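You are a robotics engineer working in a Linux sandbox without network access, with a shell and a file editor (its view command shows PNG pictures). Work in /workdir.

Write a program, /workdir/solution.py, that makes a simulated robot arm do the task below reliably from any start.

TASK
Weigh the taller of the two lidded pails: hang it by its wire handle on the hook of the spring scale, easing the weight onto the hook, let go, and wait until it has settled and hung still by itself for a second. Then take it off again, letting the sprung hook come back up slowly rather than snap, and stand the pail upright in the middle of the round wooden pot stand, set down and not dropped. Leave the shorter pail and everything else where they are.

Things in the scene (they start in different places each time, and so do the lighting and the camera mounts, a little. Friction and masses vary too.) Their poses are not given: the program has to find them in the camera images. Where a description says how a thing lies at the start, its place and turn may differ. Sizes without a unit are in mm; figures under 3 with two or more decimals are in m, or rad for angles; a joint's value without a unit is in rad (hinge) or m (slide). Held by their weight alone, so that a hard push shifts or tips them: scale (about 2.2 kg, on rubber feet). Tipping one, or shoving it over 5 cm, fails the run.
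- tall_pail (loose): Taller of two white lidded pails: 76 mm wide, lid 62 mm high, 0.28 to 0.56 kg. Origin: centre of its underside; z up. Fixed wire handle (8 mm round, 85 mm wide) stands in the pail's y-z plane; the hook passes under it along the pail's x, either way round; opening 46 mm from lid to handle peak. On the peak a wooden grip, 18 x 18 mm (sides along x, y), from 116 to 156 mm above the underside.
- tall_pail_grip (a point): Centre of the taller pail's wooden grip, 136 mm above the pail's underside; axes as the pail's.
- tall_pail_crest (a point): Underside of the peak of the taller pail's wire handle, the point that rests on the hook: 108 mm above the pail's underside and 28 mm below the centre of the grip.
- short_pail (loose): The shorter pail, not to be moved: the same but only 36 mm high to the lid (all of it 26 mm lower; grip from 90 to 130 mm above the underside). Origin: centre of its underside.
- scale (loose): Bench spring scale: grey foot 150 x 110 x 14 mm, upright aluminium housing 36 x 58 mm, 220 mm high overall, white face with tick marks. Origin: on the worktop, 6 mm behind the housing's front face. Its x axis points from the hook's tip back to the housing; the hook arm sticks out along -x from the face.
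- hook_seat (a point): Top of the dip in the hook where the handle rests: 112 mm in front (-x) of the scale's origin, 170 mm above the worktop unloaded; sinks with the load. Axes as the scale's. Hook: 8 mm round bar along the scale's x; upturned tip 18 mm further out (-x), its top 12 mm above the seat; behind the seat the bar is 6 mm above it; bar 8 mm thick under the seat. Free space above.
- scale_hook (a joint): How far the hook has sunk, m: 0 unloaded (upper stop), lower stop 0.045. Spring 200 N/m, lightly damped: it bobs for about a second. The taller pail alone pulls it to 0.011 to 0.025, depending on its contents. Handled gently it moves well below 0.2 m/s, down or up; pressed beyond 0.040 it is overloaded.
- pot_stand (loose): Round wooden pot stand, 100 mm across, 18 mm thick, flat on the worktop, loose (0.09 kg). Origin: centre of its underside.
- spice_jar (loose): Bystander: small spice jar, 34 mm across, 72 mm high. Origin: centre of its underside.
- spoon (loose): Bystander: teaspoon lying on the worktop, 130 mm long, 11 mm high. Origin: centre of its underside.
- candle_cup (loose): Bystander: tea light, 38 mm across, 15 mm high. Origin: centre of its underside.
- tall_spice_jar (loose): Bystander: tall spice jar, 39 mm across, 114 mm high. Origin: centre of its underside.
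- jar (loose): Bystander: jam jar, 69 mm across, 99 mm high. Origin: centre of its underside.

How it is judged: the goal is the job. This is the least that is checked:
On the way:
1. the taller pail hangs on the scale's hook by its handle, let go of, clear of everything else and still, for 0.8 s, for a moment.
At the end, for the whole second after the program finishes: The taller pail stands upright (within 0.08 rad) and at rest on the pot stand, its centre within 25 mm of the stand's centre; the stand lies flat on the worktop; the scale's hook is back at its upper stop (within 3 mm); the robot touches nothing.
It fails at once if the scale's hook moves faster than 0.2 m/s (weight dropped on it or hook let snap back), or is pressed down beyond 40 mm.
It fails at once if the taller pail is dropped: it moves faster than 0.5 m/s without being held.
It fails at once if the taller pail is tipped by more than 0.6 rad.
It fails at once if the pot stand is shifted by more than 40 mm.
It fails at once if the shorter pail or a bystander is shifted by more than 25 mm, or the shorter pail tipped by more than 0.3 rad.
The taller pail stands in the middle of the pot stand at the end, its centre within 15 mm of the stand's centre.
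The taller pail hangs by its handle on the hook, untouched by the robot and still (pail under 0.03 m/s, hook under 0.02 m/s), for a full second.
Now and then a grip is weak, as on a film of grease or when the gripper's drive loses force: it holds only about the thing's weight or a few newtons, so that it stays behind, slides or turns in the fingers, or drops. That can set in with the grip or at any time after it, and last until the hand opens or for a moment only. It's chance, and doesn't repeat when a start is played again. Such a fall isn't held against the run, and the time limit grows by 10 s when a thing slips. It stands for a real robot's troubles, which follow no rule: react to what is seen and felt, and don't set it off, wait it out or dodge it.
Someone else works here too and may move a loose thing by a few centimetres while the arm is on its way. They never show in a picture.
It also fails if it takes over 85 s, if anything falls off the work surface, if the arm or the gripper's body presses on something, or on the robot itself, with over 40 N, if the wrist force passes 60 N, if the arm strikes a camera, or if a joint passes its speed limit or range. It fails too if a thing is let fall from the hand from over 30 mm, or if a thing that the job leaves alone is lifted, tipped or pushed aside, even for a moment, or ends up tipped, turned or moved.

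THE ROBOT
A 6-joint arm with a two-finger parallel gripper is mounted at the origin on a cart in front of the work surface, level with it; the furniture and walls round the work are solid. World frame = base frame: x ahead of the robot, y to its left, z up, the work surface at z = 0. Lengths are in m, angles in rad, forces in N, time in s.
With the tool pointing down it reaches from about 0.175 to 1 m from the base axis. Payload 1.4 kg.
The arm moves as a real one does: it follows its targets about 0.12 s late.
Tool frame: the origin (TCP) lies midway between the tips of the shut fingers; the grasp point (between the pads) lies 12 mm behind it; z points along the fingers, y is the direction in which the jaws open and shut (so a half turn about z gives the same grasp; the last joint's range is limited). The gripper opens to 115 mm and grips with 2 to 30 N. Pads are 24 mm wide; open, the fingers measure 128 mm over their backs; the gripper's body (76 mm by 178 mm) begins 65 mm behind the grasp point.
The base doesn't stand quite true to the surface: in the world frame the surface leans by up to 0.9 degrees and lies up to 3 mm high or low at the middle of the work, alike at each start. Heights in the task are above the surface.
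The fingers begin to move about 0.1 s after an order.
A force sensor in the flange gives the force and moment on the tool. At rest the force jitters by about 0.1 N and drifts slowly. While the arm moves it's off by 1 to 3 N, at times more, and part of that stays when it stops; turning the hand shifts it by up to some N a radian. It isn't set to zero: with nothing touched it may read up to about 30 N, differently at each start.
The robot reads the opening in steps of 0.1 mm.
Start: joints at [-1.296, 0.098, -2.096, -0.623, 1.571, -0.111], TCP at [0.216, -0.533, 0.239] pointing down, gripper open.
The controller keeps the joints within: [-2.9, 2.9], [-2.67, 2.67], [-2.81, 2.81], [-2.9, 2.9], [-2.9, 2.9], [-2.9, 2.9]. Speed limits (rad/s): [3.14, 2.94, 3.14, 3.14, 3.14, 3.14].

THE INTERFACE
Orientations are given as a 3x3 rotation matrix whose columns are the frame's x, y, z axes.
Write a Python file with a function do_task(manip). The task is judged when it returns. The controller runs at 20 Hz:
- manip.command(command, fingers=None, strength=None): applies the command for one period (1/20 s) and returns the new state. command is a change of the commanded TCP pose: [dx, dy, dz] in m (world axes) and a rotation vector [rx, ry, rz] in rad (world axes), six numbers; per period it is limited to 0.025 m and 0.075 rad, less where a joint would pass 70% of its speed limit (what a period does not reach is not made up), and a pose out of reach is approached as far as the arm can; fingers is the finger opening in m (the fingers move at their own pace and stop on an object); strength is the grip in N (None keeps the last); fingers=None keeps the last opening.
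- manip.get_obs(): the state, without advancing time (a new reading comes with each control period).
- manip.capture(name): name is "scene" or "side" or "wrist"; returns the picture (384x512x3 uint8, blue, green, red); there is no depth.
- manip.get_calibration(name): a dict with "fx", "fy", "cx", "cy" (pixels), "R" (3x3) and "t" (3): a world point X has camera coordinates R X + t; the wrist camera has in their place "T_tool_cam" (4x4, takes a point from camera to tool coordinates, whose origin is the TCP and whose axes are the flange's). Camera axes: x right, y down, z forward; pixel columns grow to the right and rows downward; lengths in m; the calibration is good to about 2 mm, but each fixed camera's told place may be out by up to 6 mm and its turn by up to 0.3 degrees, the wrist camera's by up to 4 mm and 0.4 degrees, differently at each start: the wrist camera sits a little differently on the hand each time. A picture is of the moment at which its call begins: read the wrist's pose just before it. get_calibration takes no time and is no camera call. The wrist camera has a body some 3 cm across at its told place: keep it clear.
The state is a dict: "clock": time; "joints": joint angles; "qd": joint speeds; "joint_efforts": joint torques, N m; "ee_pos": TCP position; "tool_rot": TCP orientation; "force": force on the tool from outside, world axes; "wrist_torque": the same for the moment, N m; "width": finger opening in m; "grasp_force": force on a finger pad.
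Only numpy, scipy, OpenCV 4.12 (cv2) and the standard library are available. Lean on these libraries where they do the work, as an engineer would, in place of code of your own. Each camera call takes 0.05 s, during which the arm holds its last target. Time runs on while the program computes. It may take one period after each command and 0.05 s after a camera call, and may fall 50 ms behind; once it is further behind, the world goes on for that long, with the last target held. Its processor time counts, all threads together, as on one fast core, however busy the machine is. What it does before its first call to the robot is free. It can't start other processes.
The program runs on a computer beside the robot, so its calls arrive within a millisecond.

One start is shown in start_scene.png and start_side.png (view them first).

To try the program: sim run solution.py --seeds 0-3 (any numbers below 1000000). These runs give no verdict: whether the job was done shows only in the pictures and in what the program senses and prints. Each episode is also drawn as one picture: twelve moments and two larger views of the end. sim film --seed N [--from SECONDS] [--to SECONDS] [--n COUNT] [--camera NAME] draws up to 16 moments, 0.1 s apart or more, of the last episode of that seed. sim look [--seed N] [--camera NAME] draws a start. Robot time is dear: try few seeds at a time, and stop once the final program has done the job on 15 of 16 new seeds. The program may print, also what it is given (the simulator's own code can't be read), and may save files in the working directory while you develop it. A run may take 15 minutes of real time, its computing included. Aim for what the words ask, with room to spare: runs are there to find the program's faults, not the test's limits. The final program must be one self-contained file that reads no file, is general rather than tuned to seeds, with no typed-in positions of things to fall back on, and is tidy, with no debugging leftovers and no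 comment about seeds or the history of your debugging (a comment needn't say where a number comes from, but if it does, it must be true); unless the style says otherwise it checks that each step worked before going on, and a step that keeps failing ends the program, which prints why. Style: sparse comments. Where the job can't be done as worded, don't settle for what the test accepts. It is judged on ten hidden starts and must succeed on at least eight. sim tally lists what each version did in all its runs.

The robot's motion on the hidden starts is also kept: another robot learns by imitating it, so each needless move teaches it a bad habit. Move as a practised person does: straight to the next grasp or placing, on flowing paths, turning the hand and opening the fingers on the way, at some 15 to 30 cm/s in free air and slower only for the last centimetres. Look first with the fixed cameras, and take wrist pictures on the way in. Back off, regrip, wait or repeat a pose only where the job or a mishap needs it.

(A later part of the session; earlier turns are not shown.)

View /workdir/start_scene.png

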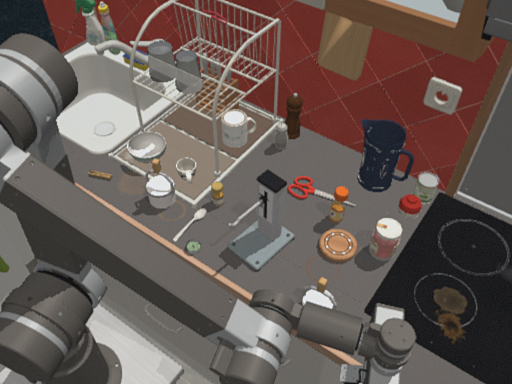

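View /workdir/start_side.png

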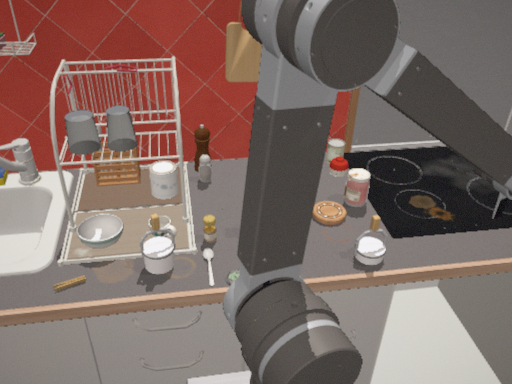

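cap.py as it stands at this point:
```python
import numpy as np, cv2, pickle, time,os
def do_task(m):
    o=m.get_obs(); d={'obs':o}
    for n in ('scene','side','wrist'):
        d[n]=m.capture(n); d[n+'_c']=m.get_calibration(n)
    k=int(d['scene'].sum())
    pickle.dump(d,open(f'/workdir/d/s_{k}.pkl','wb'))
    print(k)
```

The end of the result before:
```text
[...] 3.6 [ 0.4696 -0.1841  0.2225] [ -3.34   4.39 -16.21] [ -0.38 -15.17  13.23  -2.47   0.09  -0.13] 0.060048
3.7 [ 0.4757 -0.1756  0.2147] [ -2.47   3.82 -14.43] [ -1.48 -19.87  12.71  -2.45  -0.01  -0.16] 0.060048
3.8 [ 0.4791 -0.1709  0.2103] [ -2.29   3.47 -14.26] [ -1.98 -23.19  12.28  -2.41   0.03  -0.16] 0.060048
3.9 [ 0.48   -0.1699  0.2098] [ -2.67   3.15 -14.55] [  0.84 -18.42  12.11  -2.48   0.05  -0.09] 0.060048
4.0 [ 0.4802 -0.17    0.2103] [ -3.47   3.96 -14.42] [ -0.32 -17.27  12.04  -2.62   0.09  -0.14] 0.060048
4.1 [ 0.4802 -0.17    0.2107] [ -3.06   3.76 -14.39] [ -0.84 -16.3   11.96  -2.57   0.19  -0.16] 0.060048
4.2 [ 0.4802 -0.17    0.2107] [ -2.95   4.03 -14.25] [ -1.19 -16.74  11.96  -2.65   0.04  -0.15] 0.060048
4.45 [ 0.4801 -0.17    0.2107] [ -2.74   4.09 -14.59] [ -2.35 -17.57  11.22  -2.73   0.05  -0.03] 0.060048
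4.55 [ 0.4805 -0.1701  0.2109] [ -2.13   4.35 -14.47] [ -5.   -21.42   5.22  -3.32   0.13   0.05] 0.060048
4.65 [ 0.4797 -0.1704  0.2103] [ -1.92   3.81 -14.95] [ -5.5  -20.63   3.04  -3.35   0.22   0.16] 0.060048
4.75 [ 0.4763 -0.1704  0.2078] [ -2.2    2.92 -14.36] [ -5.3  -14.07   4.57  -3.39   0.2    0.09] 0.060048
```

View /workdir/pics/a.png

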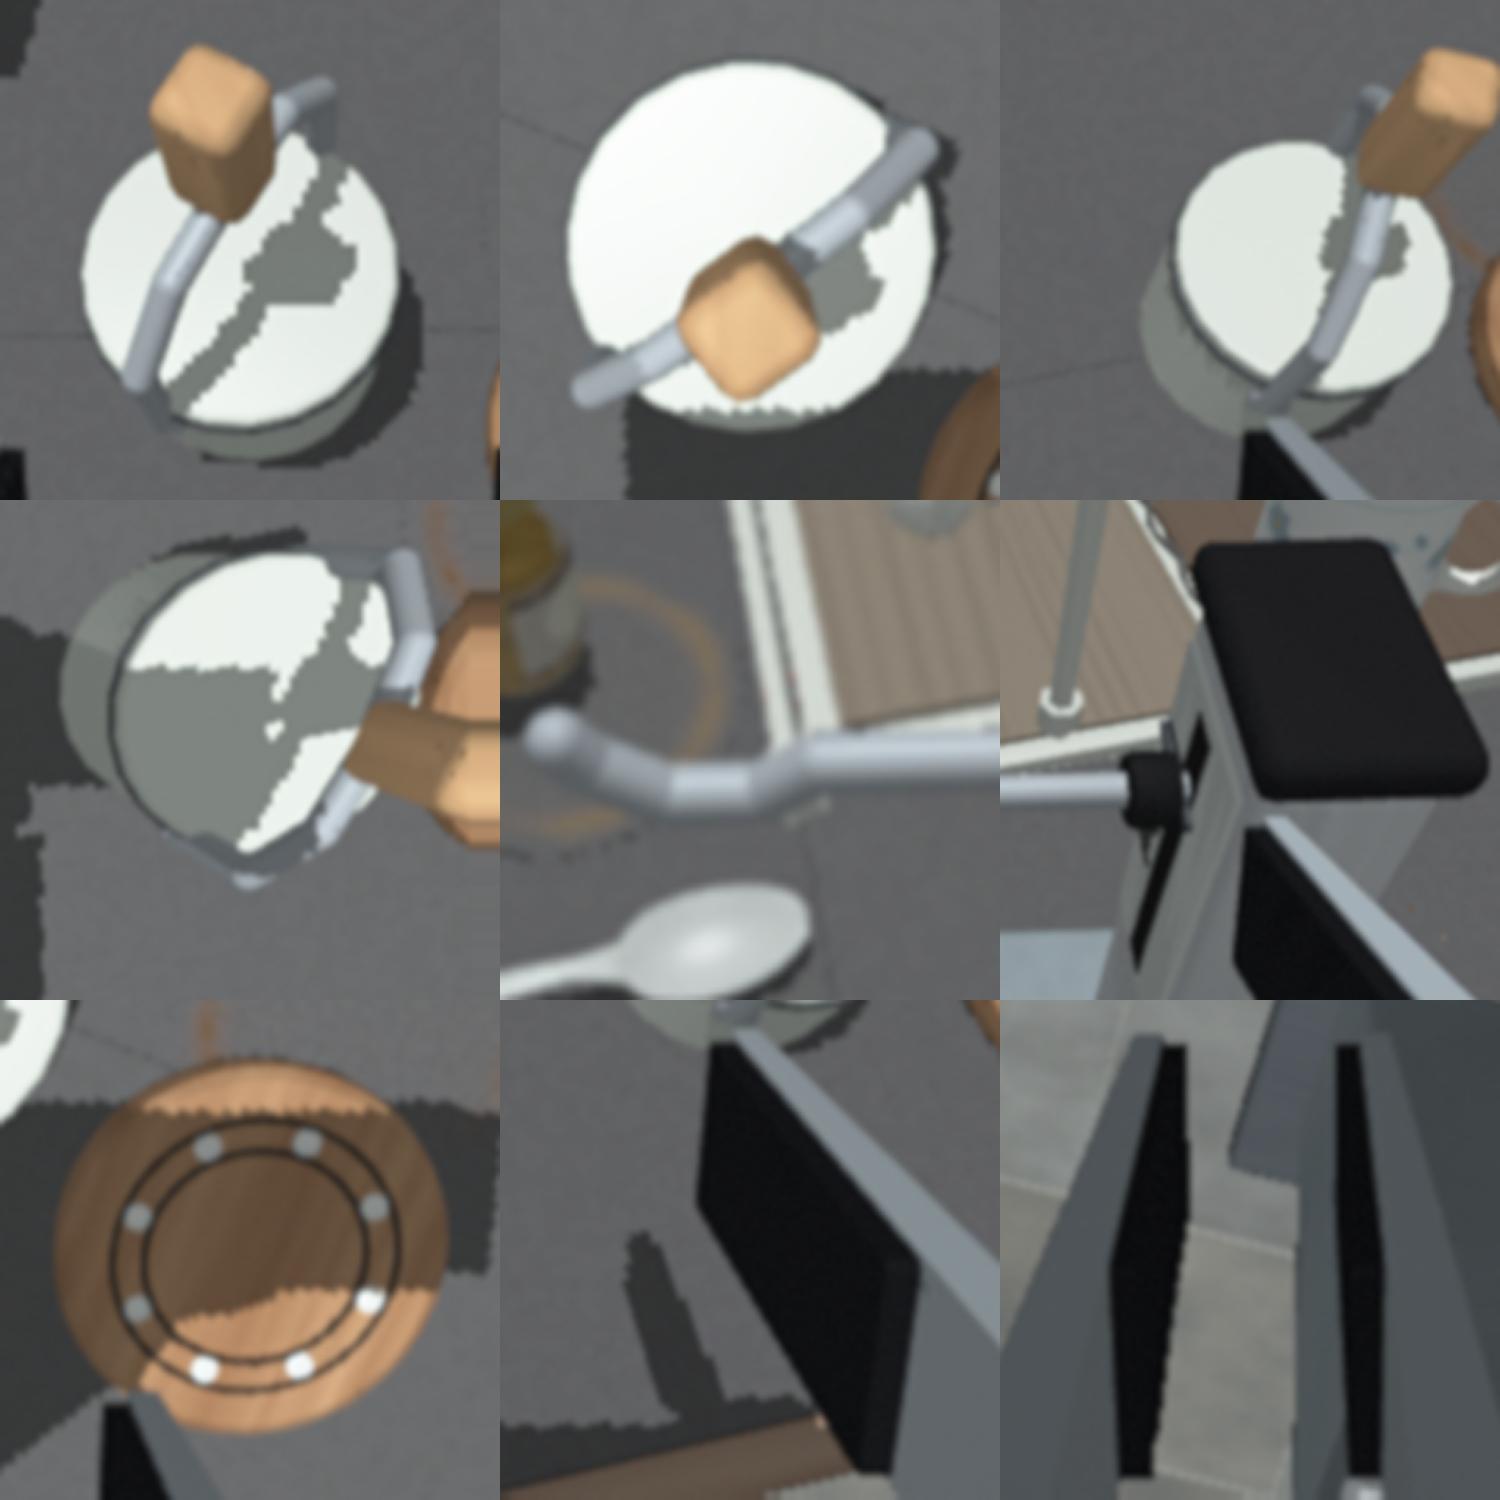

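```bash
cd /workdir; cat > vis.py <<'E'
import cv2
import numpy as np
from scipy.interpolate import CubicSpline
from scipy.ndimage import gaussian_filter1d
from scipy.optimize import least_squares
from scipy.spatial.transform import Rotation

UP = np.array([0.0, 0.0, 1.0])


def wrap(angle, period=2 * np.pi):
    return (angle + period / 2) % period - period / 2


def heading(yaw):
    return np.array([np.cos(yaw), np.sin(yaw), 0.0])


def transform(rot, pos):
    T = np.eye(4)
    T[:3, :3], T[:3, 3] = rot, pos
    return T


def frame(pose):
    """A pose is x, y, z, yaw, pitch, roll."""
    return transform(Rotation.from_euler("ZYX", pose[3:]).as_matrix(), pose[:3])


def pose_of(T):
    return np.r_[T[:3, 3], Rotation.from_matrix(T[:3, :3]).as_euler("ZYX")]


def apply(T, points):
    return points @ T[:3, :3].T + T[:3, 3]


# ---- Shapes: sizes in mm. A model is a list of layers of convex parts, bottom layer first.

def ball(count=120):
    k = np.arange(count) + 0.5
    z = 1 - 2 * k / count
    turn = k * np.pi * (3 - np.sqrt(5))
    return np.c_[np.sqrt(1 - z * z) * np.cos(turn), np.sqrt(1 - z * z) * np.sin(turn), z]


def box(xs, ys, zs, rounding=0.0):
    spans = [(min(s) + rounding, max(s) - rounding) for s in (xs, ys, zs)]
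    corners = np.stack(np.meshgrid(*spans), -1).reshape(-1, 1, 3)
    return (corners + (rounding * ball(40) if rounding else 0)).reshape(-1, 3) / 1000


def cylinder(radius, *heights):
    a = np.linspace(0, 2 * np.pi, 48, endpoint=False)
    return np.vstack([np.c_[radius * np.cos(a), radius * np.sin(a), np.full(48, z)] for z in heights]) / 1000


def wire(points, radius=4.0):
    knots = [(np.array(p) + radius * ball()) / 1000 for p in points]
    return [np.vstack(pair) for pair in zip(knots, knots[1:])]


class View:
    """A picture with its camera pose."""

    def __init__(self, image, calib, cam_from_world):
        self.image = image
        self.tone = np.sqrt(cv2.GaussianBlur(image.astype(np.float32), (0, 0), 0.6) + 10)
        self.focal = np.array([calib["fx"], calib["fy"]])
        self.centre = np.array([calib["cx"], calib["cy"]])
        self.T = cam_from_world
        self.hidden = np.ones(image.shape[:2], np.uint8)
        self.hidden[3:-3, 3:-3] = 0

    def project(self, points):
        p = apply(self.T, points)
        return p[..., :2] / np.maximum(p[..., 2:], 0.02) * self.focal + self.centre

    def hide(self, model, T):
        for layer in model:
            for part in layer:
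                hull = cv2.convexHull(self.project(apply(T, part)).astype(np.int32))
                cv2.fillConvexPoly(self.hidden, hull, 1)
                cv2.polylines(self.hidden, [hull], True, 1, 6)


def lookup(image, pixels, mode=cv2.INTER_LINEAR):
    grid = pixels.astype(np.float32).reshape(-1, pixels.shape[-2], 2)
    values = cv2.remap(image, grid, None, mode, borderMode=cv2.BORDER_REPLICATE)
    return values.reshape(pixels.shape[:-1] + image.shape[2:])


def outline(view, model, T, count=220):
    """Points on the model's visible outlines (model frame), their image normals and their layers."""
    labels = np.zeros(view.hidden.shape, np.uint8)
    hulls = []
    for level, layer in enumerate(model, 1):
        for part in layer:
            uv = view.project(apply(T, part))
            ring = cv2.convexHull(uv.astype(np.float32), returnPoints=False).ravel()
            cv2.fillConvexPoly(labels, np.round(uv[ring] * 16).astype(np.int32), level, shift=4)
            ring = np.append(ring, ring[0])
            hulls.append((part[ring[:-1]], part[ring[1:]], np.diff(uv[ring], axis=0), np.full(len(ring) - 1, level)))
    start, end, step, level = map(np.concatenate, zip(*hulls))
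    length = np.maximum(np.linalg.norm(step, axis=1), 1e-9)
    share = np.minimum(length, 200)
    along = np.cumsum(share)
    s = np.arange(0.1, along[-1], max(1.5, along[-1] / count))
    i = np.searchsorted(along, s)
    points = end[i] + (start[i] - end[i]) * ((along[i] - s) / share[i])[:, None]
    normals = np.c_[step[i, 1], -step[i, 0]] / length[i, None]
    uv = view.project(apply(T, points))
    seen = lookup(labels, uv + 1.6 * normals, cv2.INTER_NEAREST) < level[i]
    seen &= lookup(labels, uv - normals, cv2.INTER_NEAREST) <= level[i]
    seen &= lookup(view.hidden, uv, cv2.INTER_NEAREST) == 0
    return points[seen], normals[seen], level[i][seen] - 1


def nearest_edges(view, uv, normals, reach):
    """Offset along each normal to the best edge within reach (pixels), and that edge's strength."""
    offsets = np.arange(-reach - 1, reach + 1.01, 0.5)
    profile = lookup(view.tone, uv[:, None] + offsets[:, None] * normals[:, None])
    slope = np.linalg.norm(profile[:, 2:] - profile[:, :-2], axis=2)
    left, mid, right = slope[:, :-2], slope[:, 1:-1], slope[:, 2:]
    offsets = offsets[2:-2]
    merit = np.sqrt(mid) * ((mid >= left) & (mid >= right)) * np.exp(-(offsets / reach) ** 2)
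    best = np.arange(len(uv)), merit.argmax(1)
    bend = np.maximum(2 * mid[best] - left[best] - right[best], 1e-6)
    shift = np.clip(0.25 * (right[best] - left[best]) / bend, -0.25, 0.25)
    return offsets[best[1]] + shift, mid[best] * (merit[best] > 0)
E
cat > shape.py <<'E'
from vis import *
import pickle
np.set_printoptions(suppress=True,linewidth=200,precision=4)
S,L,C=pickle.load(open('d/ex.pkl','rb'))
P0=dict(rb=37,rl=38,y0=38.5,z0=56,y1=38.5,z1=88,y2=22,z2=104,y3=8,z3=112,gr=2.5,gw=9,gt=156,
 fx0=-95,fx1=55,fy=55,fz=14,cx0=-7,cx1=32,cy=31,cz=210,kx0=-21,kx1=-11,kr=7,kz=172,
 hx0=-130,hz0=178,hx1=-124,hz1=170,hx2=-117,hx3=-107,hx4=-101,hz=172,hs=166,r1=36,r2=28,rs=50)
def models(p):
    g=type('o',(),p)
    half=[(g.y0,g.z0),(g.y1,g.z1),(g.y2,g.z2),(g.y3,g.z3)]
    pail=[[cylinder(g.rb,0,58)],[cylinder(g.rl,62)],wire([(0,-y,z) for y,z in half]+[(0,y,z) for y,z in half[::-1]]),[box((-g.gw,g.gw),(-g.gw,g.gw),(116,g.gt),g.gr)]]
    scale=[[box((g.fx0,g.fx1),(-g.fy,g.fy),(g.fz,g.fz))],[box((-6,30),(-29,29),(14,212))],
      wire([(g.hx0,0,g.hz0),(g.hx1,0,g.hz1),(g.hx2,0,g.hs),(g.hx3,0,g.hs),(g.hx4,0,g.hz),(-22,0,g.hz)]),[cylinder(g.kr,g.kx0,g.kx1)[:,::-1]+UP*g.kz/1000],[box((g.cx0,g.cx1),(-g.cy,g.cy),(g.cz,220),3)]]
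    stand=[[cylinder(g.rs,3,15)]]
    return pail,scale,stand
K=list(P0)
x0=np.r_[.507,-.16,0,1.0,0,0, .63,-.02,0,-.2,0,0, .48,-.28,0,0,0,0, np.zeros(6), np.array(list(P0.values()))/1000]
sig=np.r_[np.tile([.05,.05,.005,1,.01,.01],3),[.003]*3,[.005]*3,np.full(len(K),.004)]
for k in('gt','hs','z3','hz0','hx0'): sig[24+K.index(k)]=.0002
Tc=C['wrist']['T_tool_cam']
tools=[transform(s['obs']['tool_rot'],s['obs']['ee_pos']) for s in S[:9]]
V=[View(s['wrist'],C['wrist'],np.linalg.inv(T@Tc)) for s,T in zip(S,tools)]
for v,s,T in zip(V,S,tools):
    w=s['obs']['width']*500
    v.hide([[np.vstack([box((-15,15),(k*(w-3),k*(w+9)),(2,2)),box((-20,20),(k*(w-3),k*(w+22)),(-70,-70))]) for k in(1,-1)]],T)
def setv(x):
    for v,T in zip(V,tools): v.T=np.linalg.inv(T@Tc@frame(x[18:24]))
from scipy.spatial import cKDTree
x=x0.copy()
for it,reach in enumerate([14,12,10,8,6,6,5,4,4,3,3,3,2,2]):
    setv(x); M=models(dict(zip(K,x[24:]*1000)))
    dM=[models(dict(zip(K,x[24:]*1000+np.eye(len(K))[j]*.01))) for j in range(len(K))]
    ob=[]
    for o in range(3):
        big=[[np.hstack([p]+[(d[o][a][b]-p)/1e-5 for d in dM]) for b,p in enumerate(l)] for a,l in enumerate(M[o])]
        import vis; ap=apply; vis.apply=lambda T,p:ap(T,p[...,:3])
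        for v in V:
            T=frame(x[6*o:6*o+6]); p,n,l=outline(v,big,T,500)
            if len(p)<10: continue
            uv=v.project(apply(T,p[:,:3])); d,st=nearest_edges(v,uv,n,reach)
            ob.append((o,v,p,n,uv+n*d[:,None],np.clip(st/1.0,0,1)))
    xs=x.copy(); sg=sig.copy()
    if it<4: sg[24:]=1e-5
    def res(y):
        setv(y)
        return np.concatenate([w*((v.project(apply(frame(y[6*o:6*o+6]),p[:,:3]+np.einsum('nkj,k->nj',p[:,3:].reshape(len(p),-1,3),y[24:]-xs[24:])))-t)*n).sum(1) for o,v,p,n,t,w in ob])
    r=res(x);J=np.array([(res(x+1e-6*e)-r)/1e-6 for e in np.eye(len(x))]).T
    dx=0*x
    for _ in range(5):
        w=1/(1+((r+J@dx)/(reach/4))**2)
        dx=np.linalg.solve(J.T*w@J+np.diag(sg**-2.),-J.T*w@r-(x-x0)/sg**2)
    x=x+dx; print(np.median(abs(r)))
print(x[:24].reshape(4,6)); print({k:round(float(v)*1000,1) for k,v in zip(K,x[24:])})
np.save('d/mount0.npy',x[18:24])
setv(x); out=[]
for v in V:
    im=cv2.resize(v.image,None,fx=1.25,fy=1.25)
    for o in range(3):
        T=frame(x[6*o:6*o+6]); p,n,l=outline(v,M[o],T,500)
        for u in v.project(apply(T,p)): im[int((u[1]+.5)*1.25),int((u[0]+.5)*1.25)]=(0,0,255)
    out.append(im)
cv2.imwrite('pics/a.png',np.vstack([np.hstack(out[i:i+3]) for i in (0,3,6)]))
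E
time python3 shape.py
```

View /workdir/pics/a.png

```text
3.611615791916835
2.3352521806955133
1.2887294739484867
0.99156462773681
0.8182480707764711
0.5155744589865283
0.4722590397560563
0.4303850082977348
0.4158358313143228
0.36611212784505803
0.3583529144525526
0.35190568446132553
0.3107762709260035
0.29397483915093287
[[ 0.519  -0.163  -0.0051  1.0207  0.0015 -0.0132]
 [ 0.6179 -0.0172 -0.0042 -0.1923  0.0052 -0.0038]
 [ 0.482  -0.2895 -0.0261  0.2899  0.0043  0.0108]
 [ 0.0014 -0.0018  0.0012  0.0155  0.0018 -0.0004]]
{'rb': 36.3, 'rl': 38.5, 'y0': 39.1, 'z0': 63.0, 'y1': 38.3, 'z1': 89.5, 'y2': 22.0, 'z2': 109.0, 'y3': 9.3, 'z3': 112.0, 'gr': 4.1, 'gw': 8.8, 'gt': 156.3, 'fx0': -95.8, 'fx1': 52.9, 'fy': 54.4, 'fz': 10.1, 'cx0': -8.1, 'cx1': 39.0, 'cy': 31.9, 'cz': 211.6, 'kx0': -14.4, 'kx1': -9.4, 'kr': 5.8, 'kz': 169.5, 'hx0': -130.0, 'hz0': 178.0, 'hx1': -121.1, 'hz1': 169.4, 'hx2': -116.7, 'hx3': -109.2, 'hx4': -94.9, 'hz': 172.4, 'hs': 166.0, 'r1': 36.0, 'r2': 28.0, 'rs': 49.2}

real	0m6.889s
user	0m11.594s
sys	0m0.290s
```

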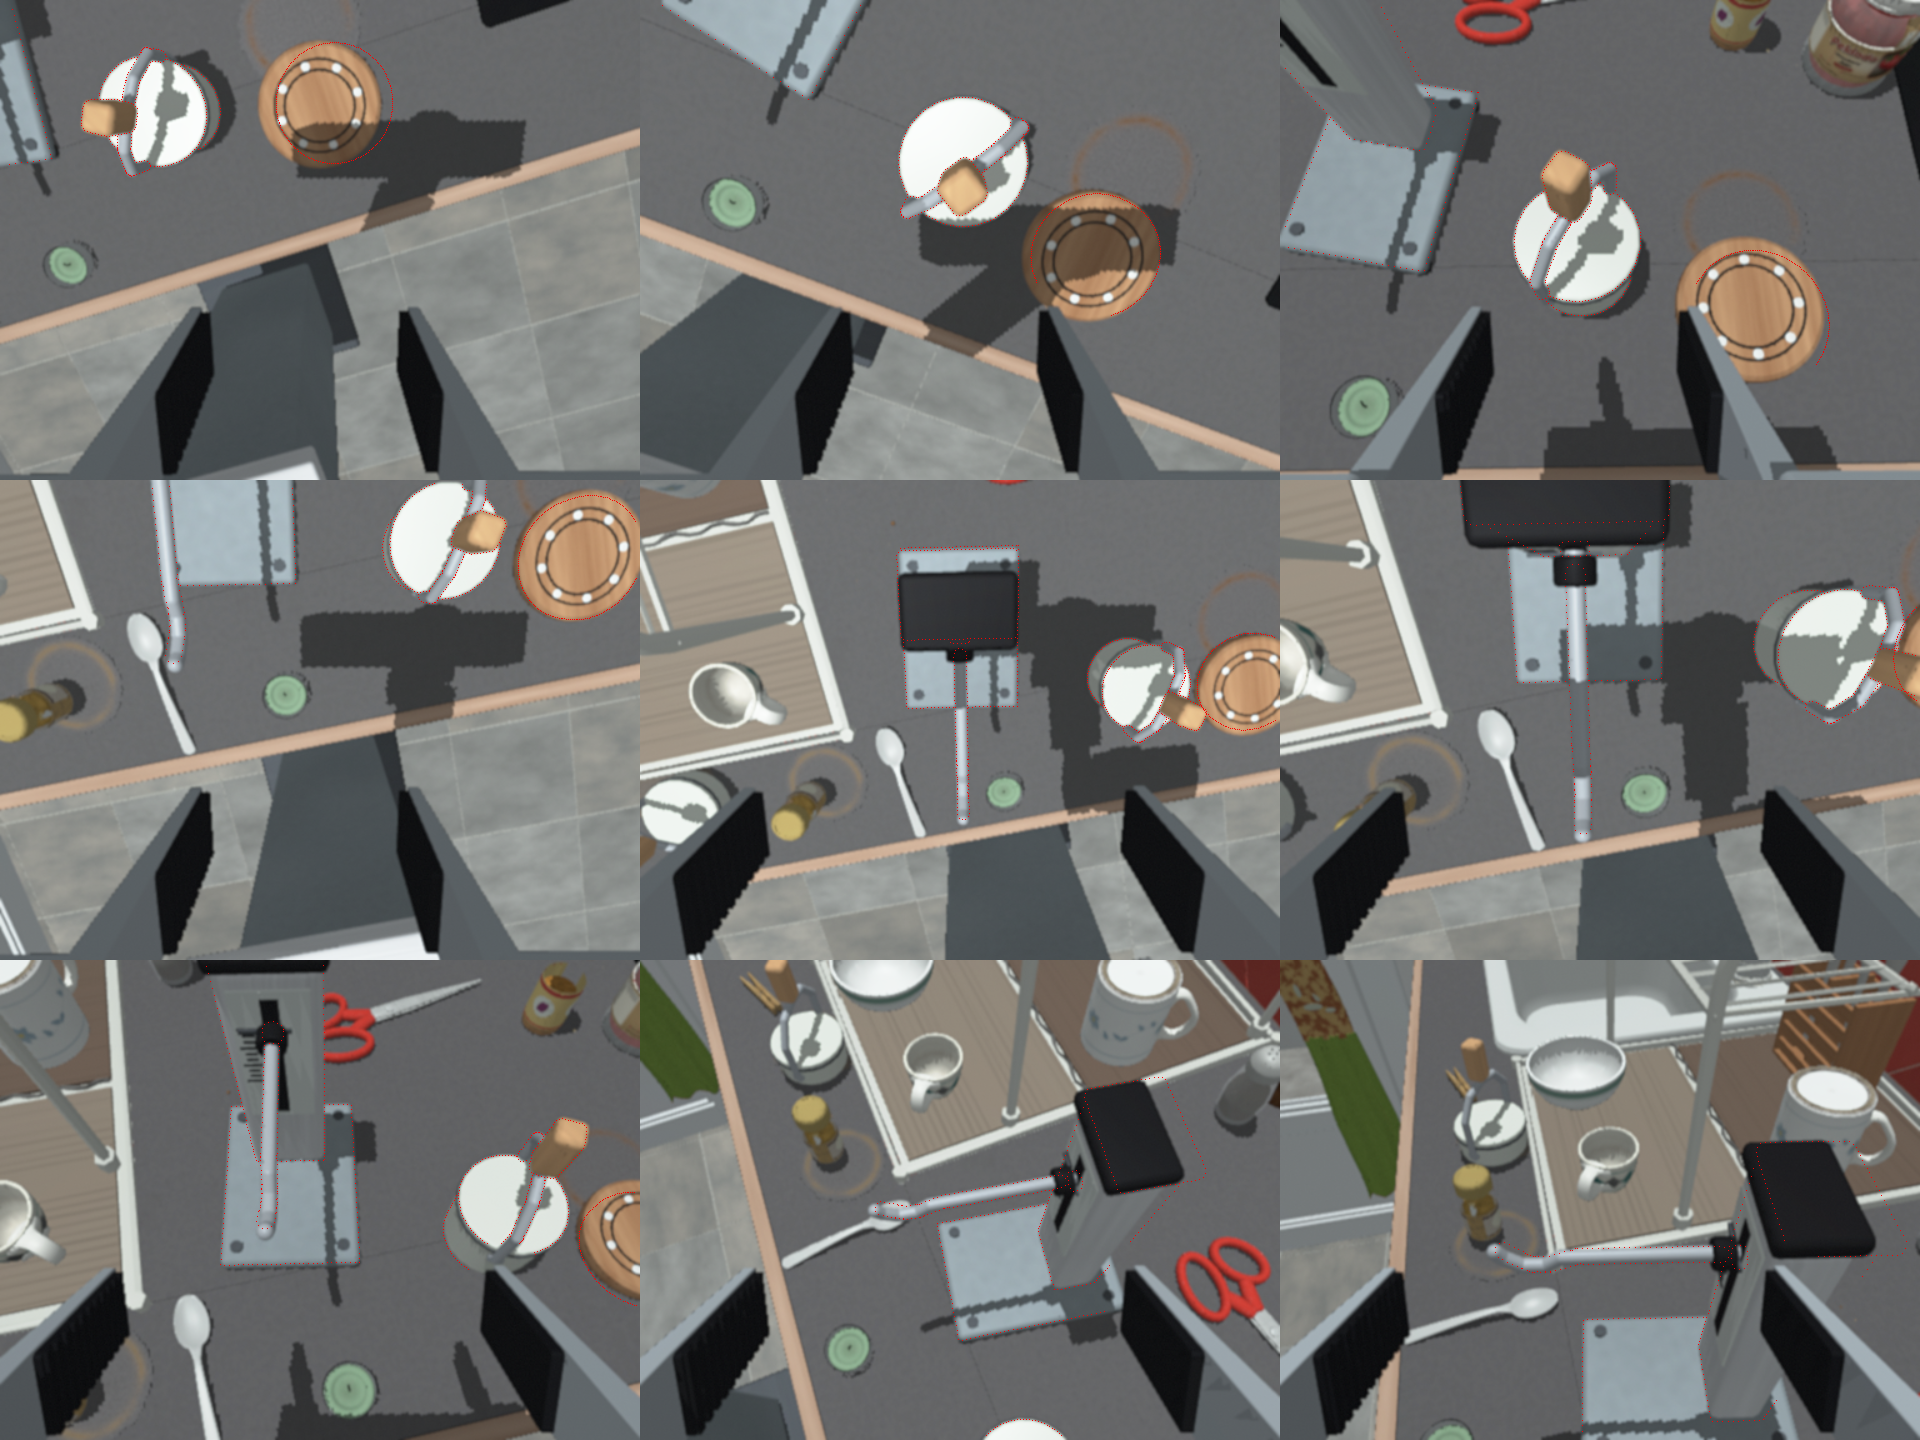

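```bash
cd /workdir; sed -i 's/cx0=-7,cx1=32/cx0=-13,cx1=27,bx0=-11,bx1=25/; s/box((-6,30)/box((g.bx0,g.bx1)/; s/kx0=-21,kx1=-11/kx0=-27,kx1=-17/; s/^x0=np.r_.*np.zeros(6),/x0=np.r_[.519,-.163,0,1.02,0,0, .617,-.017,0,-.192,0,0, .482,-.274,0,0,0,0, np.zeros(6),/; s/\[14,12,10,8,6,6,5,4,4,3,3,3,2,2\]/[8,8,6,6,8,8,8,6,6,5,4,4,3,3,3,2,2]/; s/y2=22,z2=104/y2=22,z2=108/' shape.py; sed -i 's/^cv2.imwrite.*/cv2.imwrite("pics\/a.png",np.vstack([np.hstack([out[2],out[5]]),np.hstack([out[7],out[8]])]))/' shape.py;  python3 shape.py | tail -7
```

View /workdir/pics/a.png

```text
0.32648759808290395
0.3181303020582594
[[ 0.5189 -0.163  -0.0051  1.021   0.0018 -0.0128]
 [ 0.6161 -0.017  -0.005  -0.1933 -0.009  -0.0051]
 [ 0.4851 -0.2774 -0.0051 -0.0362 -0.0105 -0.007 ]
 [ 0.0012 -0.0019  0.0012  0.0161  0.0022 -0.0008]]
{'rb': 36.3, 'rl': 38.5, 'y0': 39.1, 'z0': 63.0, 'y1': 38.4, 'z1': 89.5, 'y2': 22.1, 'z2': 109.0, 'y3': 11.2, 'z3': 112.0, 'gr': 4.0, 'gw': 8.8, 'gt': 156.3, 'fx0': -93.9, 'fx1': 54.3, 'fy': 54.4, 'fz': 11.5, 'cx0': -9.4, 'cx1': 32.3, 'bx0': -3.9, 'bx1': 26.0, 'cy': 31.9, 'cz': 211.3, 'kx0': -21.7, 'kx1': -11.1, 'kr': 8.4, 'kz': 173.5, 'hx0': -130.1, 'hz0': 178.0, 'hx1': -122.9, 'hz1': 170.5, 'hx2': -115.8, 'hx3': -107.8, 'hx4': -98.1, 'hz': 173.4, 'hs': 166.0, 'r1': 36.0, 'r2': 28.0, 'rs': 49.3}
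```

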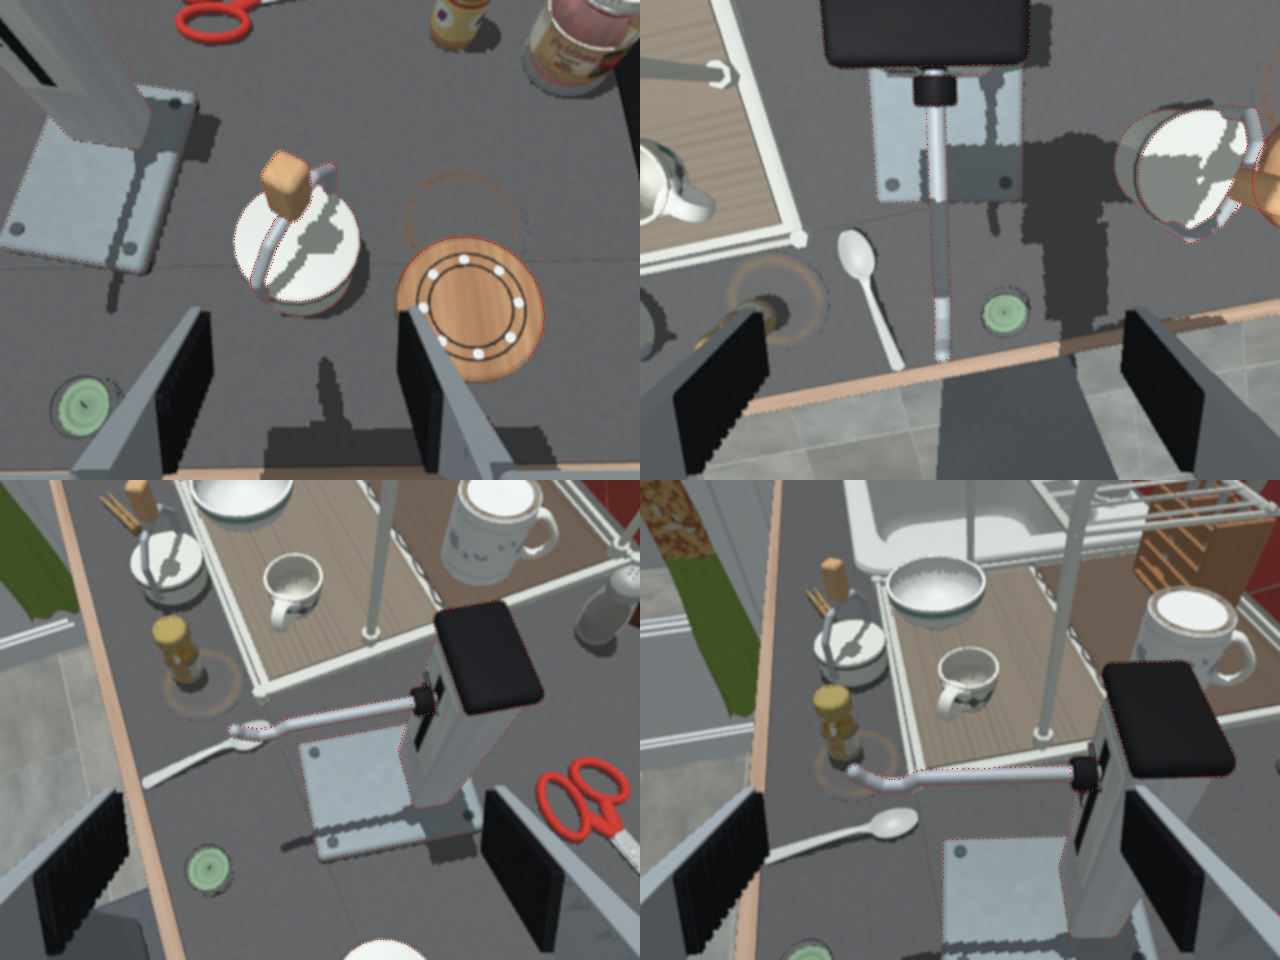

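```bash
cd /workdir; cat > pad.py <<'E'
from vis import *
import pickle,vis
np.set_printoptions(suppress=True,linewidth=200,precision=4)
S,L,C=pickle.load(open('d/ex.pkl','rb')); c=C['wrist']; Tc=c['T_tool_cam']
def pads(w,g): return [[box((g[0],g[1]),(k*(w*500+g[2])+g[6],k*(w*500+g[3])+g[6]),(g[4],g[5])) for k in(1,-1)]]
ap=apply; vis.apply=lambda T,p:ap(T,p[...,:3])
g=np.array([-11,11,0,3,-38,0,0.]); m0=np.load('d/mount0.npy')
V=[View(s['wrist'],c,np.linalg.inv(Tc@frame(m0))) for s in S]
def dark(v): v.tone=np.minimum(v.tone,7.5)
for v in V: dark(v)
for reach in(12,12,8,8,6,4,3,3):
    ob=[]
    for v,s in zip(V,S):
        w=s['obs']['width'];M=pads(w,g)
        big=[[np.hstack([p]+[(pads(w,g+.01*e)[0][b]-p)/.01 for e in np.eye(7)]) for b,p in enumerate(M[0])]]
        p,n,l=outline(v,big,np.eye(4)); uv=v.project(p[:,:3]); d,st=nearest_edges(v,uv,n,reach); ob.append((v,p,n,uv+n*d[:,None],np.clip(st,0,1)))
    r=least_squares(lambda y:np.concatenate([w*((v.project(p[:,:3]+np.einsum('nkj,k->nj',p[:,3:].reshape(len(p),-1,3),y-g))-t)*n).sum(1) for v,p,n,t,w in ob]),g,loss='cauchy',f_scale=reach/4); g=r.x
print(g,np.median(abs(r.fun)))
out=[]
for i in range(12):
    d=pickle.load(open(f'd/s{i}.pkl','rb')); x=np.zeros(6); v=View(d['wrist'],c,None); dark(v); M=pads(d['obs']['width'],g)
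    def pr(x,p): v.T=np.linalg.inv(Tc@frame(x)); return v.project(p)
    for reach in(14,10,6,4,3):
        pr(x,UP);p,n,l=outline(v,M,np.eye(4)); uv=v.project(p); e,st=nearest_edges(v,uv,n,reach); t=uv+n*e[:,None]
        r=least_squares(lambda y:np.r_[np.clip(st,0,1)*((pr(y,p)-t)*n).sum(1),y/[.01,.01,.01,.02,.02,.02]],x,loss='cauchy',f_scale=reach/4,x_scale=.001); x=r.x
    print(i,x,np.median(abs(r.fun)).round(2), apply(Tc@frame(x)@np.linalg.inv(Tc),np.zeros(3)))
    im=v.image.copy()
    for u in pr(x,p): im[int(u[1]+.5),int(u[0]+.5)]=(0,0,255)
    out.append(im[230:])
print(m0)
cv2.imwrite('pics/a.png',np.vstack([np.hstack(out[i:i+2]) for i in (0,2,4)]))
E
python3 pad.py
```

View /workdir/pics/a.png

```text
[-10.4758  10.481    0.1855   2.5227 -47.7683  -1.5033   0.0856] 0.5111374583856629
0 [ 0.0002 -0.0011  0.0012  0.0046  0.0049  0.0051] 0.27 [0.0015 0.0009 0.0018]
1 [ 0.0052 -0.0007  0.0009  0.0035 -0.0022  0.003 ] 0.17 [0.0009 0.0048 0.0013]
2 [ 0.002  -0.0019 -0.0004 -0.002  -0.0036  0.0009] 0.27 [0.002  0.0015 0.0002]
3 [0.0016 0.0008 0.0024 0.0022 0.0027 0.0033] 0.18 [-0.001   0.002   0.0023]
4 [ 0.0021  0.0028 -0.002   0.005   0.0003  0.0044] 0.28 [-0.0015  0.002  -0.0023]
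5 [ 0.0011  0.0041 -0.     -0.0018 -0.0005  0.0023] 0.2 [-0.0036  0.0011 -0.001 ]
6 [0.0006 0.0004 0.0035 0.0033 0.0022 0.0051] 0.32 [-0.0006  0.0009  0.0037]
7 [ 0.0039  0.0012  0.0016  0.0047 -0.0037  0.0065] 0.31 [-0.0006  0.0031  0.0017]
8 [ 0.0038 -0.0001  0.0014 -0.0028 -0.0033  0.0031] 0.23 [0.0002 0.0034 0.0016]
9 [ 0.0007  0.0003  0.0019  0.0012 -0.0014 -0.0004] 0.29 [-0.0008  0.0004  0.0018]
10 [ 0.0044 -0.0007 -0.0018  0.0037  0.0023  0.0027] 0.2 [ 0.0016  0.0046 -0.0013]
11 [ 0.002  -0.0014 -0.0014 -0.0001 -0.0073  0.0048] 0.2 [ 0.0024  0.0008 -0.0007]
[ 0.0012 -0.0019  0.0012  0.0161  0.0022 -0.0008]
```

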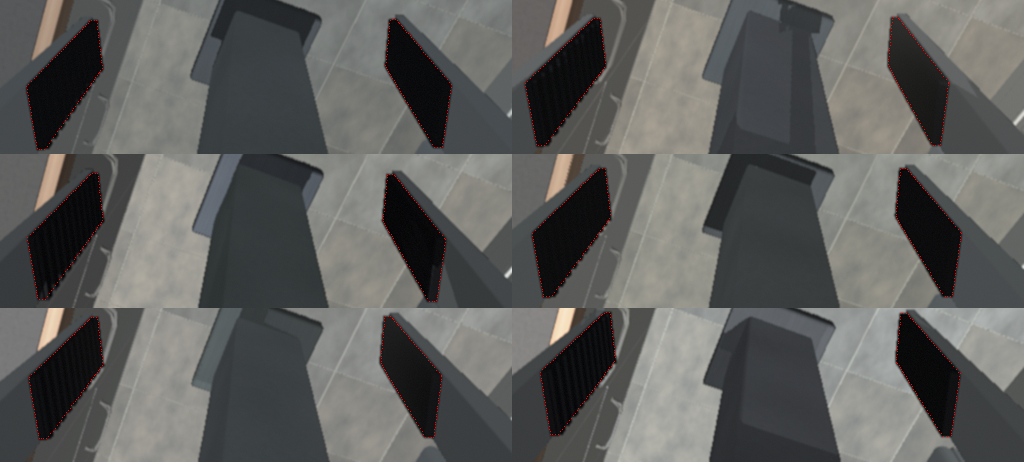

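```bash
cd /workdir; sim run cap.py --seeds 12-39 | grep -E '^seed|^    [0-9]' | paste - - | awk '{gsub(":","",$2); print "mv d/s_"$NF".pkl d/s"$2".pkl"}' | sh
cat > p1.py <<'E'
"""Weigh the taller pail on the spring scale, then stand it on the pot stand."""
from collections import deque, namedtuple
from functools import cached_property

import cv2
import numpy as np
from scipy.ndimage import maximum_filter
from scipy.optimize import least_squares
from scipy.spatial.transform import Rotation

cv2.setNumThreads(1)

PERIOD = 0.05
UP = np.array([0.0, 0.0, 1.0])

TALL_LID, SHORT_LID = 0.062, 0.036
LID_TO_GRIP = 0.074
GRIP = (TALL_LID + LID_TO_GRIP) * UP
CREST = 0.108
TCP_ON_PAIL = GRIP[2] - 0.012
SEAT = np.array([-0.112, 0.0, 0.170])
CAP = np.array([0.012, 0.0, 0.218])
SPRING, PRELOAD = 200.0, 0.5
STAND_RADIUS, STAND_TOP = 0.050, 0.018


class Failure(Exception):
    """A step cannot be completed."""


# ---- Poses are x, y, z, yaw, pitch, roll.

def wrap(angle, period=2 * np.pi):
    return (angle + period / 2) % period - period / 2


def transform(rot, pos):
    T = np.eye(4)
    T[:3, :3], T[:3, 3] = rot, pos
    return T


def frame(pose):
    return transform(Rotation.from_euler("ZYX", pose[3:]).as_matrix(), pose[:3])


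def pose_of(T):
    return np.r_[T[:3, 3], Rotation.from_matrix(T[:3, :3]).as_euler("ZYX")]


def upright(pos, yaw=0.0):
    return np.r_[pos, yaw, 0.0, 0.0]


def raised(pose, height):
    return pose + upright(height * UP)


def tilt(pose):
    return np.hypot(pose[4], pose[5])


def apart(a, b):
    return np.hypot(a[0] - b[0], a[1] - b[1])


def apply(T, points):
    return points @ T[:3, :3].T + T[:3, 3]


# ---- Models are layers of convex parts, bottom layer first; their sizes are given in mm.

def ball(count):
    k = np.arange(count) + 0.5
    z = 1 - 2 * k / count
    turn = k * np.pi * (3 - np.sqrt(5))
    return np.c_[np.sqrt(1 - z * z) * np.cos(turn), np.sqrt(1 - z * z) * np.sin(turn), z]


def box(xs, ys, zs, rounding=0.0):
    spans = [(min(s) + rounding, max(s) - rounding) for s in (xs, ys, zs)]
    corners = np.stack(np.meshgrid(*spans), -1).reshape(-1, 1, 3)
    return (corners + (rounding * ball(40) if rounding else 0)).reshape(-1, 3) / 1000


def cylinder(radius, *heights):
    a = np.linspace(0, 2 * np.pi, 48, endpoint=False)
    return np.vstack([np.c_[radius * np.cos(a), radius * np.sin(a), np.full(48, z)] for z in heights]) / 1000


def wire(points):
    knots = [(np.array(p) + 4.0 * ball(100)) / 1000 for p in points]
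    return [np.vstack(pair) for pair in zip(knots, knots[1:])]


def pail_model(lid):
    half = [(39, lid - 2), (38.5, lid + 27.5), (22, lid + 47), (10, lid + 50)]
    handle = wire([(0, -y, z) for y, z in half] + [(0, y, z) for y, z in half[::-1]])
    grip = box((-9, 9), (-9, 9), (lid + 54, lid + 94), 4)
    return [[cylinder(36.5, 0, lid - 4)], [cylinder(38.5, lid)], handle, [grip]]


def pads_model(width):
    half = 500 * width
    return [[box((-10.5, 10.5), (k * (half + 0.2), k * (half + 2.5)), (-47.8, -1.5)) for k in (1, -1)]]


def fingers_model(width):
    half = 500 * width
    return [[np.vstack([box((-12, 12), (k * half, k * (half + 7)), (0, 0)),
                        box((-15, 15), (k * half, k * (half + 20)), (-70, -70))]) for k in (1, -1)]]


PAILS = {lid: pail_model(1000 * lid) for lid in (TALL_LID, SHORT_LID)}
PAIL = PAILS[TALL_LID]
SCALE = [[box((-94, 54.5), (-54.5, 54.5), (12, 12))],
         [box((-5, 27), (-29, 29), (14, 212))],
         wire([(-130, 0, 178), (-123, 0, 170.5), (-116, 0, 166), (-108, 0, 166), (-99, 0, 173), (-22, 0, 173)]),
         [cylinder(8.5, -21.5, -11)[:, ::-1] + 0.173 * UP],
         [box((-9.5, 32.5), (-32, 32), (211, 220), 3)]]


# ---- Vision

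Match = namedtuple("Match", "pose support")


class View:
    """A picture and the pose of its camera."""

    def __init__(self, image, calib, cam_from_world, blur):
        self.image = image
        self.focal = np.array([calib["fx"], calib["fy"]])
        self.centre = np.array([calib["cx"], calib["cy"]])
        self.T = cam_from_world
        self.blur = blur
        self.hidden = np.ones(image.shape[:2], np.uint8)
        self.hidden[3:-3, 3:-3] = 0

    @cached_property
    def tone(self):
        return cv2.sqrt(cv2.GaussianBlur(self.image.astype(np.float32), (3, 3), 0.6) + 10)

    @cached_property
    def edges(self):
        """Edge directions as blurred (cos 2a, sin 2a), nearly independent of contrast."""
        gx, gy = (cv2.Sobel(self.tone, cv2.CV_32F, k, 1 - k, scale=1 / 8) for k in (1, 0))
        xx, yy, xy = (cv2.transform(a * b, np.ones((1, 3))) for a, b in ((gx, gx), (gy, gy), (gx, gy)))
        power = xx + yy + 0.15
        return cv2.GaussianBlur(cv2.merge([(xx - yy) / power, 2 * xy / power]), (0, 0), self.blur)

    @cached_property
    def hsv(self):
        return cv2.cvtColor(self.image, cv2.COLOR_BGR2HSV)

    @cached_property
    def wood(self):
        return cv2.inRange(self.hsv, (8, 80, 60), (20, 185, 255)) / np.float32(255)

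    @cached_property
    def white(self):
        return cv2.inRange(self.hsv, (0, 0, 125), (180, 50, 255)) / np.float32(255)

    def project(self, points):
        p = apply(self.T, points)
        return p[..., :2] / np.maximum(p[..., 2:], 0.02) * self.focal + self.centre

    def shows(self, point, margin):
        uv = self.project(point)
        return np.all(uv > margin) and np.all(uv < np.array(self.hidden.shape[::-1]) - margin)

    def hide(self, model, T):
        for layer in model:
            for part in layer:
                hull = cv2.convexHull(self.project(apply(T, part)).astype(np.int32))
                cv2.fillConvexPoly(self.hidden, hull, 1)
                cv2.polylines(self.hidden, [hull], True, 1, 6)


class Grid:
    """A square patch of the worktop, seen from above."""

    def __init__(self, centre, span, step):
        self.step = step
        self.size = 2 * round(span / step) + 1
        self.corner = np.asarray(centre[:2]) - self.size // 2 * step

    def sample(self, view, image, z):
        K = np.array([[view.focal[0], 0, view.centre[0]], [0, view.focal[1], view.centre[1]], [0, 0, 1]])
        plane = np.array([[self.step, 0, self.corner[0]], [0, self.step, self.corner[1]], [0, 0, z], [0, 0, 1]])
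        return cv2.warpPerspective(image, K @ view.T[:3] @ plane, (self.size, self.size),
                                   flags=cv2.INTER_LINEAR | cv2.WARP_INVERSE_MAP)

    def ring_mean(self, values, inner, outer):
        n = int(outer / self.step) + 1
        r = np.hypot(*np.mgrid[-n:n + 1, -n:n + 1]) * self.step
        kernel = ((r >= inner) & (r <= outer)).astype(np.float32)
        return cv2.filter2D(values, -1, kernel / kernel.sum(), borderType=cv2.BORDER_CONSTANT)

    def peaks(self, score, count, least):
        rows, cols = np.nonzero((score == maximum_filter(score, 9)) & (score > least))
        found = []
        for k in np.argsort(-score[rows, cols]):
            xy = self.corner + self.step * np.array([cols[k], rows[k]])
            if len(found) < count and all(apart(xy, other) > 0.03 for other in found):
                found.append(xy)
        return found


def lookup(image, pixels, mode=cv2.INTER_LINEAR):
    grid = pixels.astype(np.float32, copy=False).reshape(-1, pixels.shape[-2], 2)
    values = cv2.remap(image, grid, None, mode, borderMode=cv2.BORDER_REPLICATE)
    return values.reshape(pixels.shape[:-1] + image.shape[2:])


def outline(view, model, T, count=500):
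    """Points on the model's visible outlines, in its own frame, and their normals in the picture."""
    labels = np.zeros(view.hidden.shape, np.uint8)
    hulls = []
    for level, layer in enumerate(model, 1):
        for part in layer:
            uv = view.project(apply(T, part))
            ring = cv2.convexHull(uv.astype(np.float32), returnPoints=False).ravel()
            cv2.fillConvexPoly(labels, np.round(uv[ring] * 16).astype(np.int32), level, shift=4)
            after = np.append(ring[1:], ring[0])
            hulls.append((part[ring], part[after], uv[after] - uv[ring], np.full(len(ring), level)))
    start, end, step, level = map(np.concatenate, zip(*hulls))
    length = np.maximum(np.linalg.norm(step, axis=1), 1e-9)
    along = np.cumsum(length)
    s = np.arange(0, along[-1], np.clip(along[-1] / count, 1.5, 8))
    i = np.searchsorted(along, s)
    points = end[i] + (start[i] - end[i]) * ((along[i] - s) / length[i])[:, None]
    normals = np.c_[step[i, 1], -step[i, 0]] / length[i, None]
    uv = view.project(apply(T, points))
    seen = lookup(labels, uv + 1.6 * normals, cv2.INTER_NEAREST) < level[i]
    seen &= lookup(labels, uv - normals, cv2.INTER_NEAREST) <= level[i]
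    seen &= lookup(view.hidden, uv, cv2.INTER_NEAREST) == 0
    return points[seen], normals[seen]


def nearest_edges(view, uv, normals, reach):
    """Offset along each normal to the best edge within reach, in pixels, and a weight for it."""
    offsets = np.arange(-reach - 1, reach + 1.01, 0.5)
    profile = lookup(view.tone, uv[:, None] + offsets[:, None] * normals[:, None])
    slope = np.linalg.norm(profile[:, 2:] - profile[:, :-2], axis=2)
    left, mid, right = slope[:, :-2], slope[:, 1:-1], slope[:, 2:]
    offsets = offsets[2:-2]
    merit = np.sqrt(mid) * ((mid >= left) & (mid >= right)) * np.exp(-(offsets / reach) ** 2)
    best = np.arange(len(uv)), merit.argmax(1)
    bend = np.maximum(2 * mid[best] - left[best] - right[best], 1e-6)
    shift = np.clip(0.25 * (right[best] - left[best]) / bend, -0.25, 0.25)
    return offsets[best[1]] + shift, np.clip((mid[best] - 0.15) / 0.35, 0, 1) * (merit[best] > 0)


def fit(view, model, guess, slack, reaches=(6, 3, 3)):
    """Pull the model's outline onto the picture's edges; slack is the doubt in each pose number."""
    slack = np.asarray(slack, float)
    pose, support = np.array(guess, float), 0.0
    for reach in reaches:
        points, normals = outline(view, model, frame(pose))
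        if len(points) < 25:
            return Match(pose, 0.0)
        uv, *nudged = (view.project(apply(frame(p), points)) for p in [pose, *(pose + 1e-3 * np.diag(slack))])
        offset, weight = nearest_edges(view, uv, normals, reach)
        gain = ((np.array(nudged) - uv) * normals).sum(2).T / 1e-3
        miss = offset
        for scale in (1.0, 0.5, 0.25, 0.25):
            w = weight / np.hypot(1, miss / (scale * reach))
            step = np.linalg.lstsq(np.vstack([w[:, None] * gain, np.eye(6)]),
                                   np.r_[w * offset, (guess - pose) / slack], rcond=None)[0]
            miss = offset - gain @ step
        pose += step * slack
        support = np.mean(weight * np.exp(-(miss / (0.5 * view.blur + 0.3)) ** 2))
    return Match(pose, support)


def search(view, model, guess, slack, span, turns, tries=1, step=0.003):
    """The best fit among the poses shifted sideways by up to span and turned by turns."""
    ticks = np.arange(-span, span + step / 2, step)
    shifts = np.stack(np.meshgrid(ticks, ticks, [1.0]), -1).reshape(-1, 3).astype(np.float32)
    edges = cv2.bitwise_and(view.edges, view.edges, mask=1 - view.hidden)
    starts = []
    for turn in turns:
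        pose = guess + upright(np.zeros(3), turn)
        T = frame(pose)
        points, n = outline(view, model, T, 250)
        if len(points) < 15:
            continue
        uv, *nudged = (view.project(apply(T, points) + d) for d in ([0, 0, 0], [0.01, 0, 0], [0, 0.01, 0]))
        basis = np.array([*((np.array(nudged) - uv) / 0.01), uv], np.float32).reshape(3, -1)
        found = lookup(edges, (shifts @ basis).reshape(len(shifts), -1, 2), cv2.INTER_NEAREST)
        wanted = np.c_[n[:, 0] ** 2 - n[:, 1] ** 2, 2 * n[:, 0] * n[:, 1]].astype(np.float32)
        score = found.reshape(len(shifts), -1) @ wanted.ravel() / len(points)
        pose[:2] += shifts[score.argmax(), :2]
        starts.append(Match(pose, score.max()))
    starts.sort(key=lambda m: -m.support)
    reaches = (2.5 * view.blur, 3, 3)
    return best_of([Match(guess, 0.0)] + [fit(view, model, m.pose, slack, reaches) for m in starts[:tries]])


def best_of(matches):
    return max(matches, key=lambda m: m.support)


WORK_AREA = Grid((0.5, 0.0), 0.5, 0.004)
ON_SURFACE = (0.01, 0.01, 1e-4, 0.2, 1e-4, 1e-4)
STANDING = (0.01, 0.01, 0.004, 0.2, 0.002, 0.002)
LEANING = (0.01, 0.01, 0.01, 0.2, 0.1, 0.1)
HALF_TURN = np.linspace(-np.pi / 2, np.pi / 2, 12, endpoint=False)


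def find_pails(views):
    """Poses of the taller and the shorter pail: the pair that explains the fixed views best."""
    grid, found = WORK_AREA, {}
    for lid, model in PAILS.items():
        sightings = []
        for view in views:
            grip = sum(grid.sample(view, view.wood, lid + LID_TO_GRIP + dz) for dz in (-0.014, 0, 0.014)) / 3
            white = grid.ring_mean(grid.sample(view, view.white, lid), 0, 0.036)
            for xy in grid.peaks(grid.ring_mean(grip, 0, 0.009) * white, 4, 0.2):
                match = search(view, model, upright(np.r_[xy, 0]), ON_SURFACE, 0.008, HALF_TURN, 2, 0.002)
                if match.support > 0.45:
                    sightings.append((view, match))
        found[lid] = []
        for view, match in sightings:
            same = [match] + [m for v, m in sightings if v is not view and apart(m.pose, match.pose) < 0.022]
            pose = upright(np.mean([m.pose[:3] for m in same], 0), best_of(same).pose[3])
            found[lid].append(Match(pose, sum(m.support - 0.4 for m in same)))
    pairs = [(a.support + b.support, a.pose, b.pose) for a in found[TALL_LID] for b in found[SHORT_LID]
             if apart(a.pose, b.pose) > 0.075]
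    pairs += [(a.support, a.pose, None) for a in found[TALL_LID]]
    pairs += [(b.support, None, b.pose) for b in found[SHORT_LID]]
    return max(pairs, key=lambda p: p[0], default=(0, None, None))[1:]


def find_scale(views):
    grid = WORK_AREA
    about_cap = [[part - CAP * (1, 0, 0) for part in layer] for layer in SCALE]
    for view in views:
        shade = grid.sample(view, np.log(view.hsv[..., 2] + np.float32(20)), CAP[2])
        contrast = grid.ring_mean(shade, 0.040, 0.052) - cv2.dilate(shade, np.ones((7, 7)))
        contrast *= cv2.erode(shade, np.ones((27, 27))) > 0
        for xy in grid.peaks(contrast, 6, 0.1):
            match = search(view, about_cap, upright(np.r_[xy, 0]), ON_SURFACE, 0.018, np.arange(-2, 2, 0.08), 2)
            if match.support > 0.55:
                return upright(apply(frame(match.pose), CAP * (-1, 0, 0)), match.pose[3])
    return None


def find_stand(views, grid, level):
    """Centre of the wood-coloured disc of the stand's size."""
    score = 0
    for view in views:
        seen = (1 - view.hidden).astype(np.float32)
        wood, seen = (grid.sample(view, image, level + STAND_TOP / 2) for image in (view.wood * seen, seen))
        inside = grid.ring_mean(2 * wood - seen, 0, STAND_RADIUS + 0.001)
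        score = score + np.maximum(inside - 1.5 * grid.ring_mean(wood, 0.062, 0.075), 0)
    found = grid.peaks(score, 1, 0.2)
    return np.r_[found[0], level] if found else None
E
sed -i '/least_squares/d' p1.py
cat > t1.py <<'E'
from p1 import *
import p1,pickle,time,sys
np.set_printoptions(suppress=True,linewidth=200,precision=3)
os=p1.search; log=[]
def s(v,m,*a):
    r=os(v,m,*a); log.append(f"{'T' if m is PAIL else 'S' if m is PAILS[SHORT_LID] else 'K'}{V.index(v)}({r.pose[0]:.2f},{r.pose[1]:.2f},{r.pose[3]:.1f}){r.support:.2f}"); return r
p1.search=s; out=[]
for i in range(40):
    d=pickle.load(open(f'd/s{i}.pkl','rb')); t=time.process_time(); log.clear()
    V=[View(d[n],d[n+'_c'],transform(d[n+'_c']['R'],d[n+'_c']['t']),1.0) for n in('scene','side')]
    a,b=find_pails(V); k=find_scale(V); st=find_stand(V,WORK_AREA,0); t=time.process_time()-t
    rel=lambda p: None if p is None or k is None else apply(np.linalg.inv(frame(k)),p[:3])[:2]
    print(i,f'{t:.2f}','scale',None if k is None else k[[0,1,3]],'tall',rel(a),round(wrap(a[3]-k[3],np.pi),2) if k is not None and a is not None else None,'short',rel(b),'stand',rel(st)); print('    ',*log)
    v=V[0]; im=v.image.copy()
    for m,p,c in((PAIL,a,(0,0,255)),(PAILS[SHORT_LID],b,(255,0,0)),(SCALE,k,(0,255,0)),([[cylinder(50,9)]],None if st is None else upright(st),(255,255,0))):
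        if p is not None:
            for u in v.project(apply(frame(p),outline(v,m,frame(p),200)[0])): im[int(u[1]+.5),int(u[0]+.5)]=c
    out.append(im[130:340,90:400])
cv2.imwrite('pics/a.png',np.vstack([np.hstack(out[i:i+5]) for i in range(0,40,5)]))
E
OMP_NUM_THREADS=1 python3 t1.py
```

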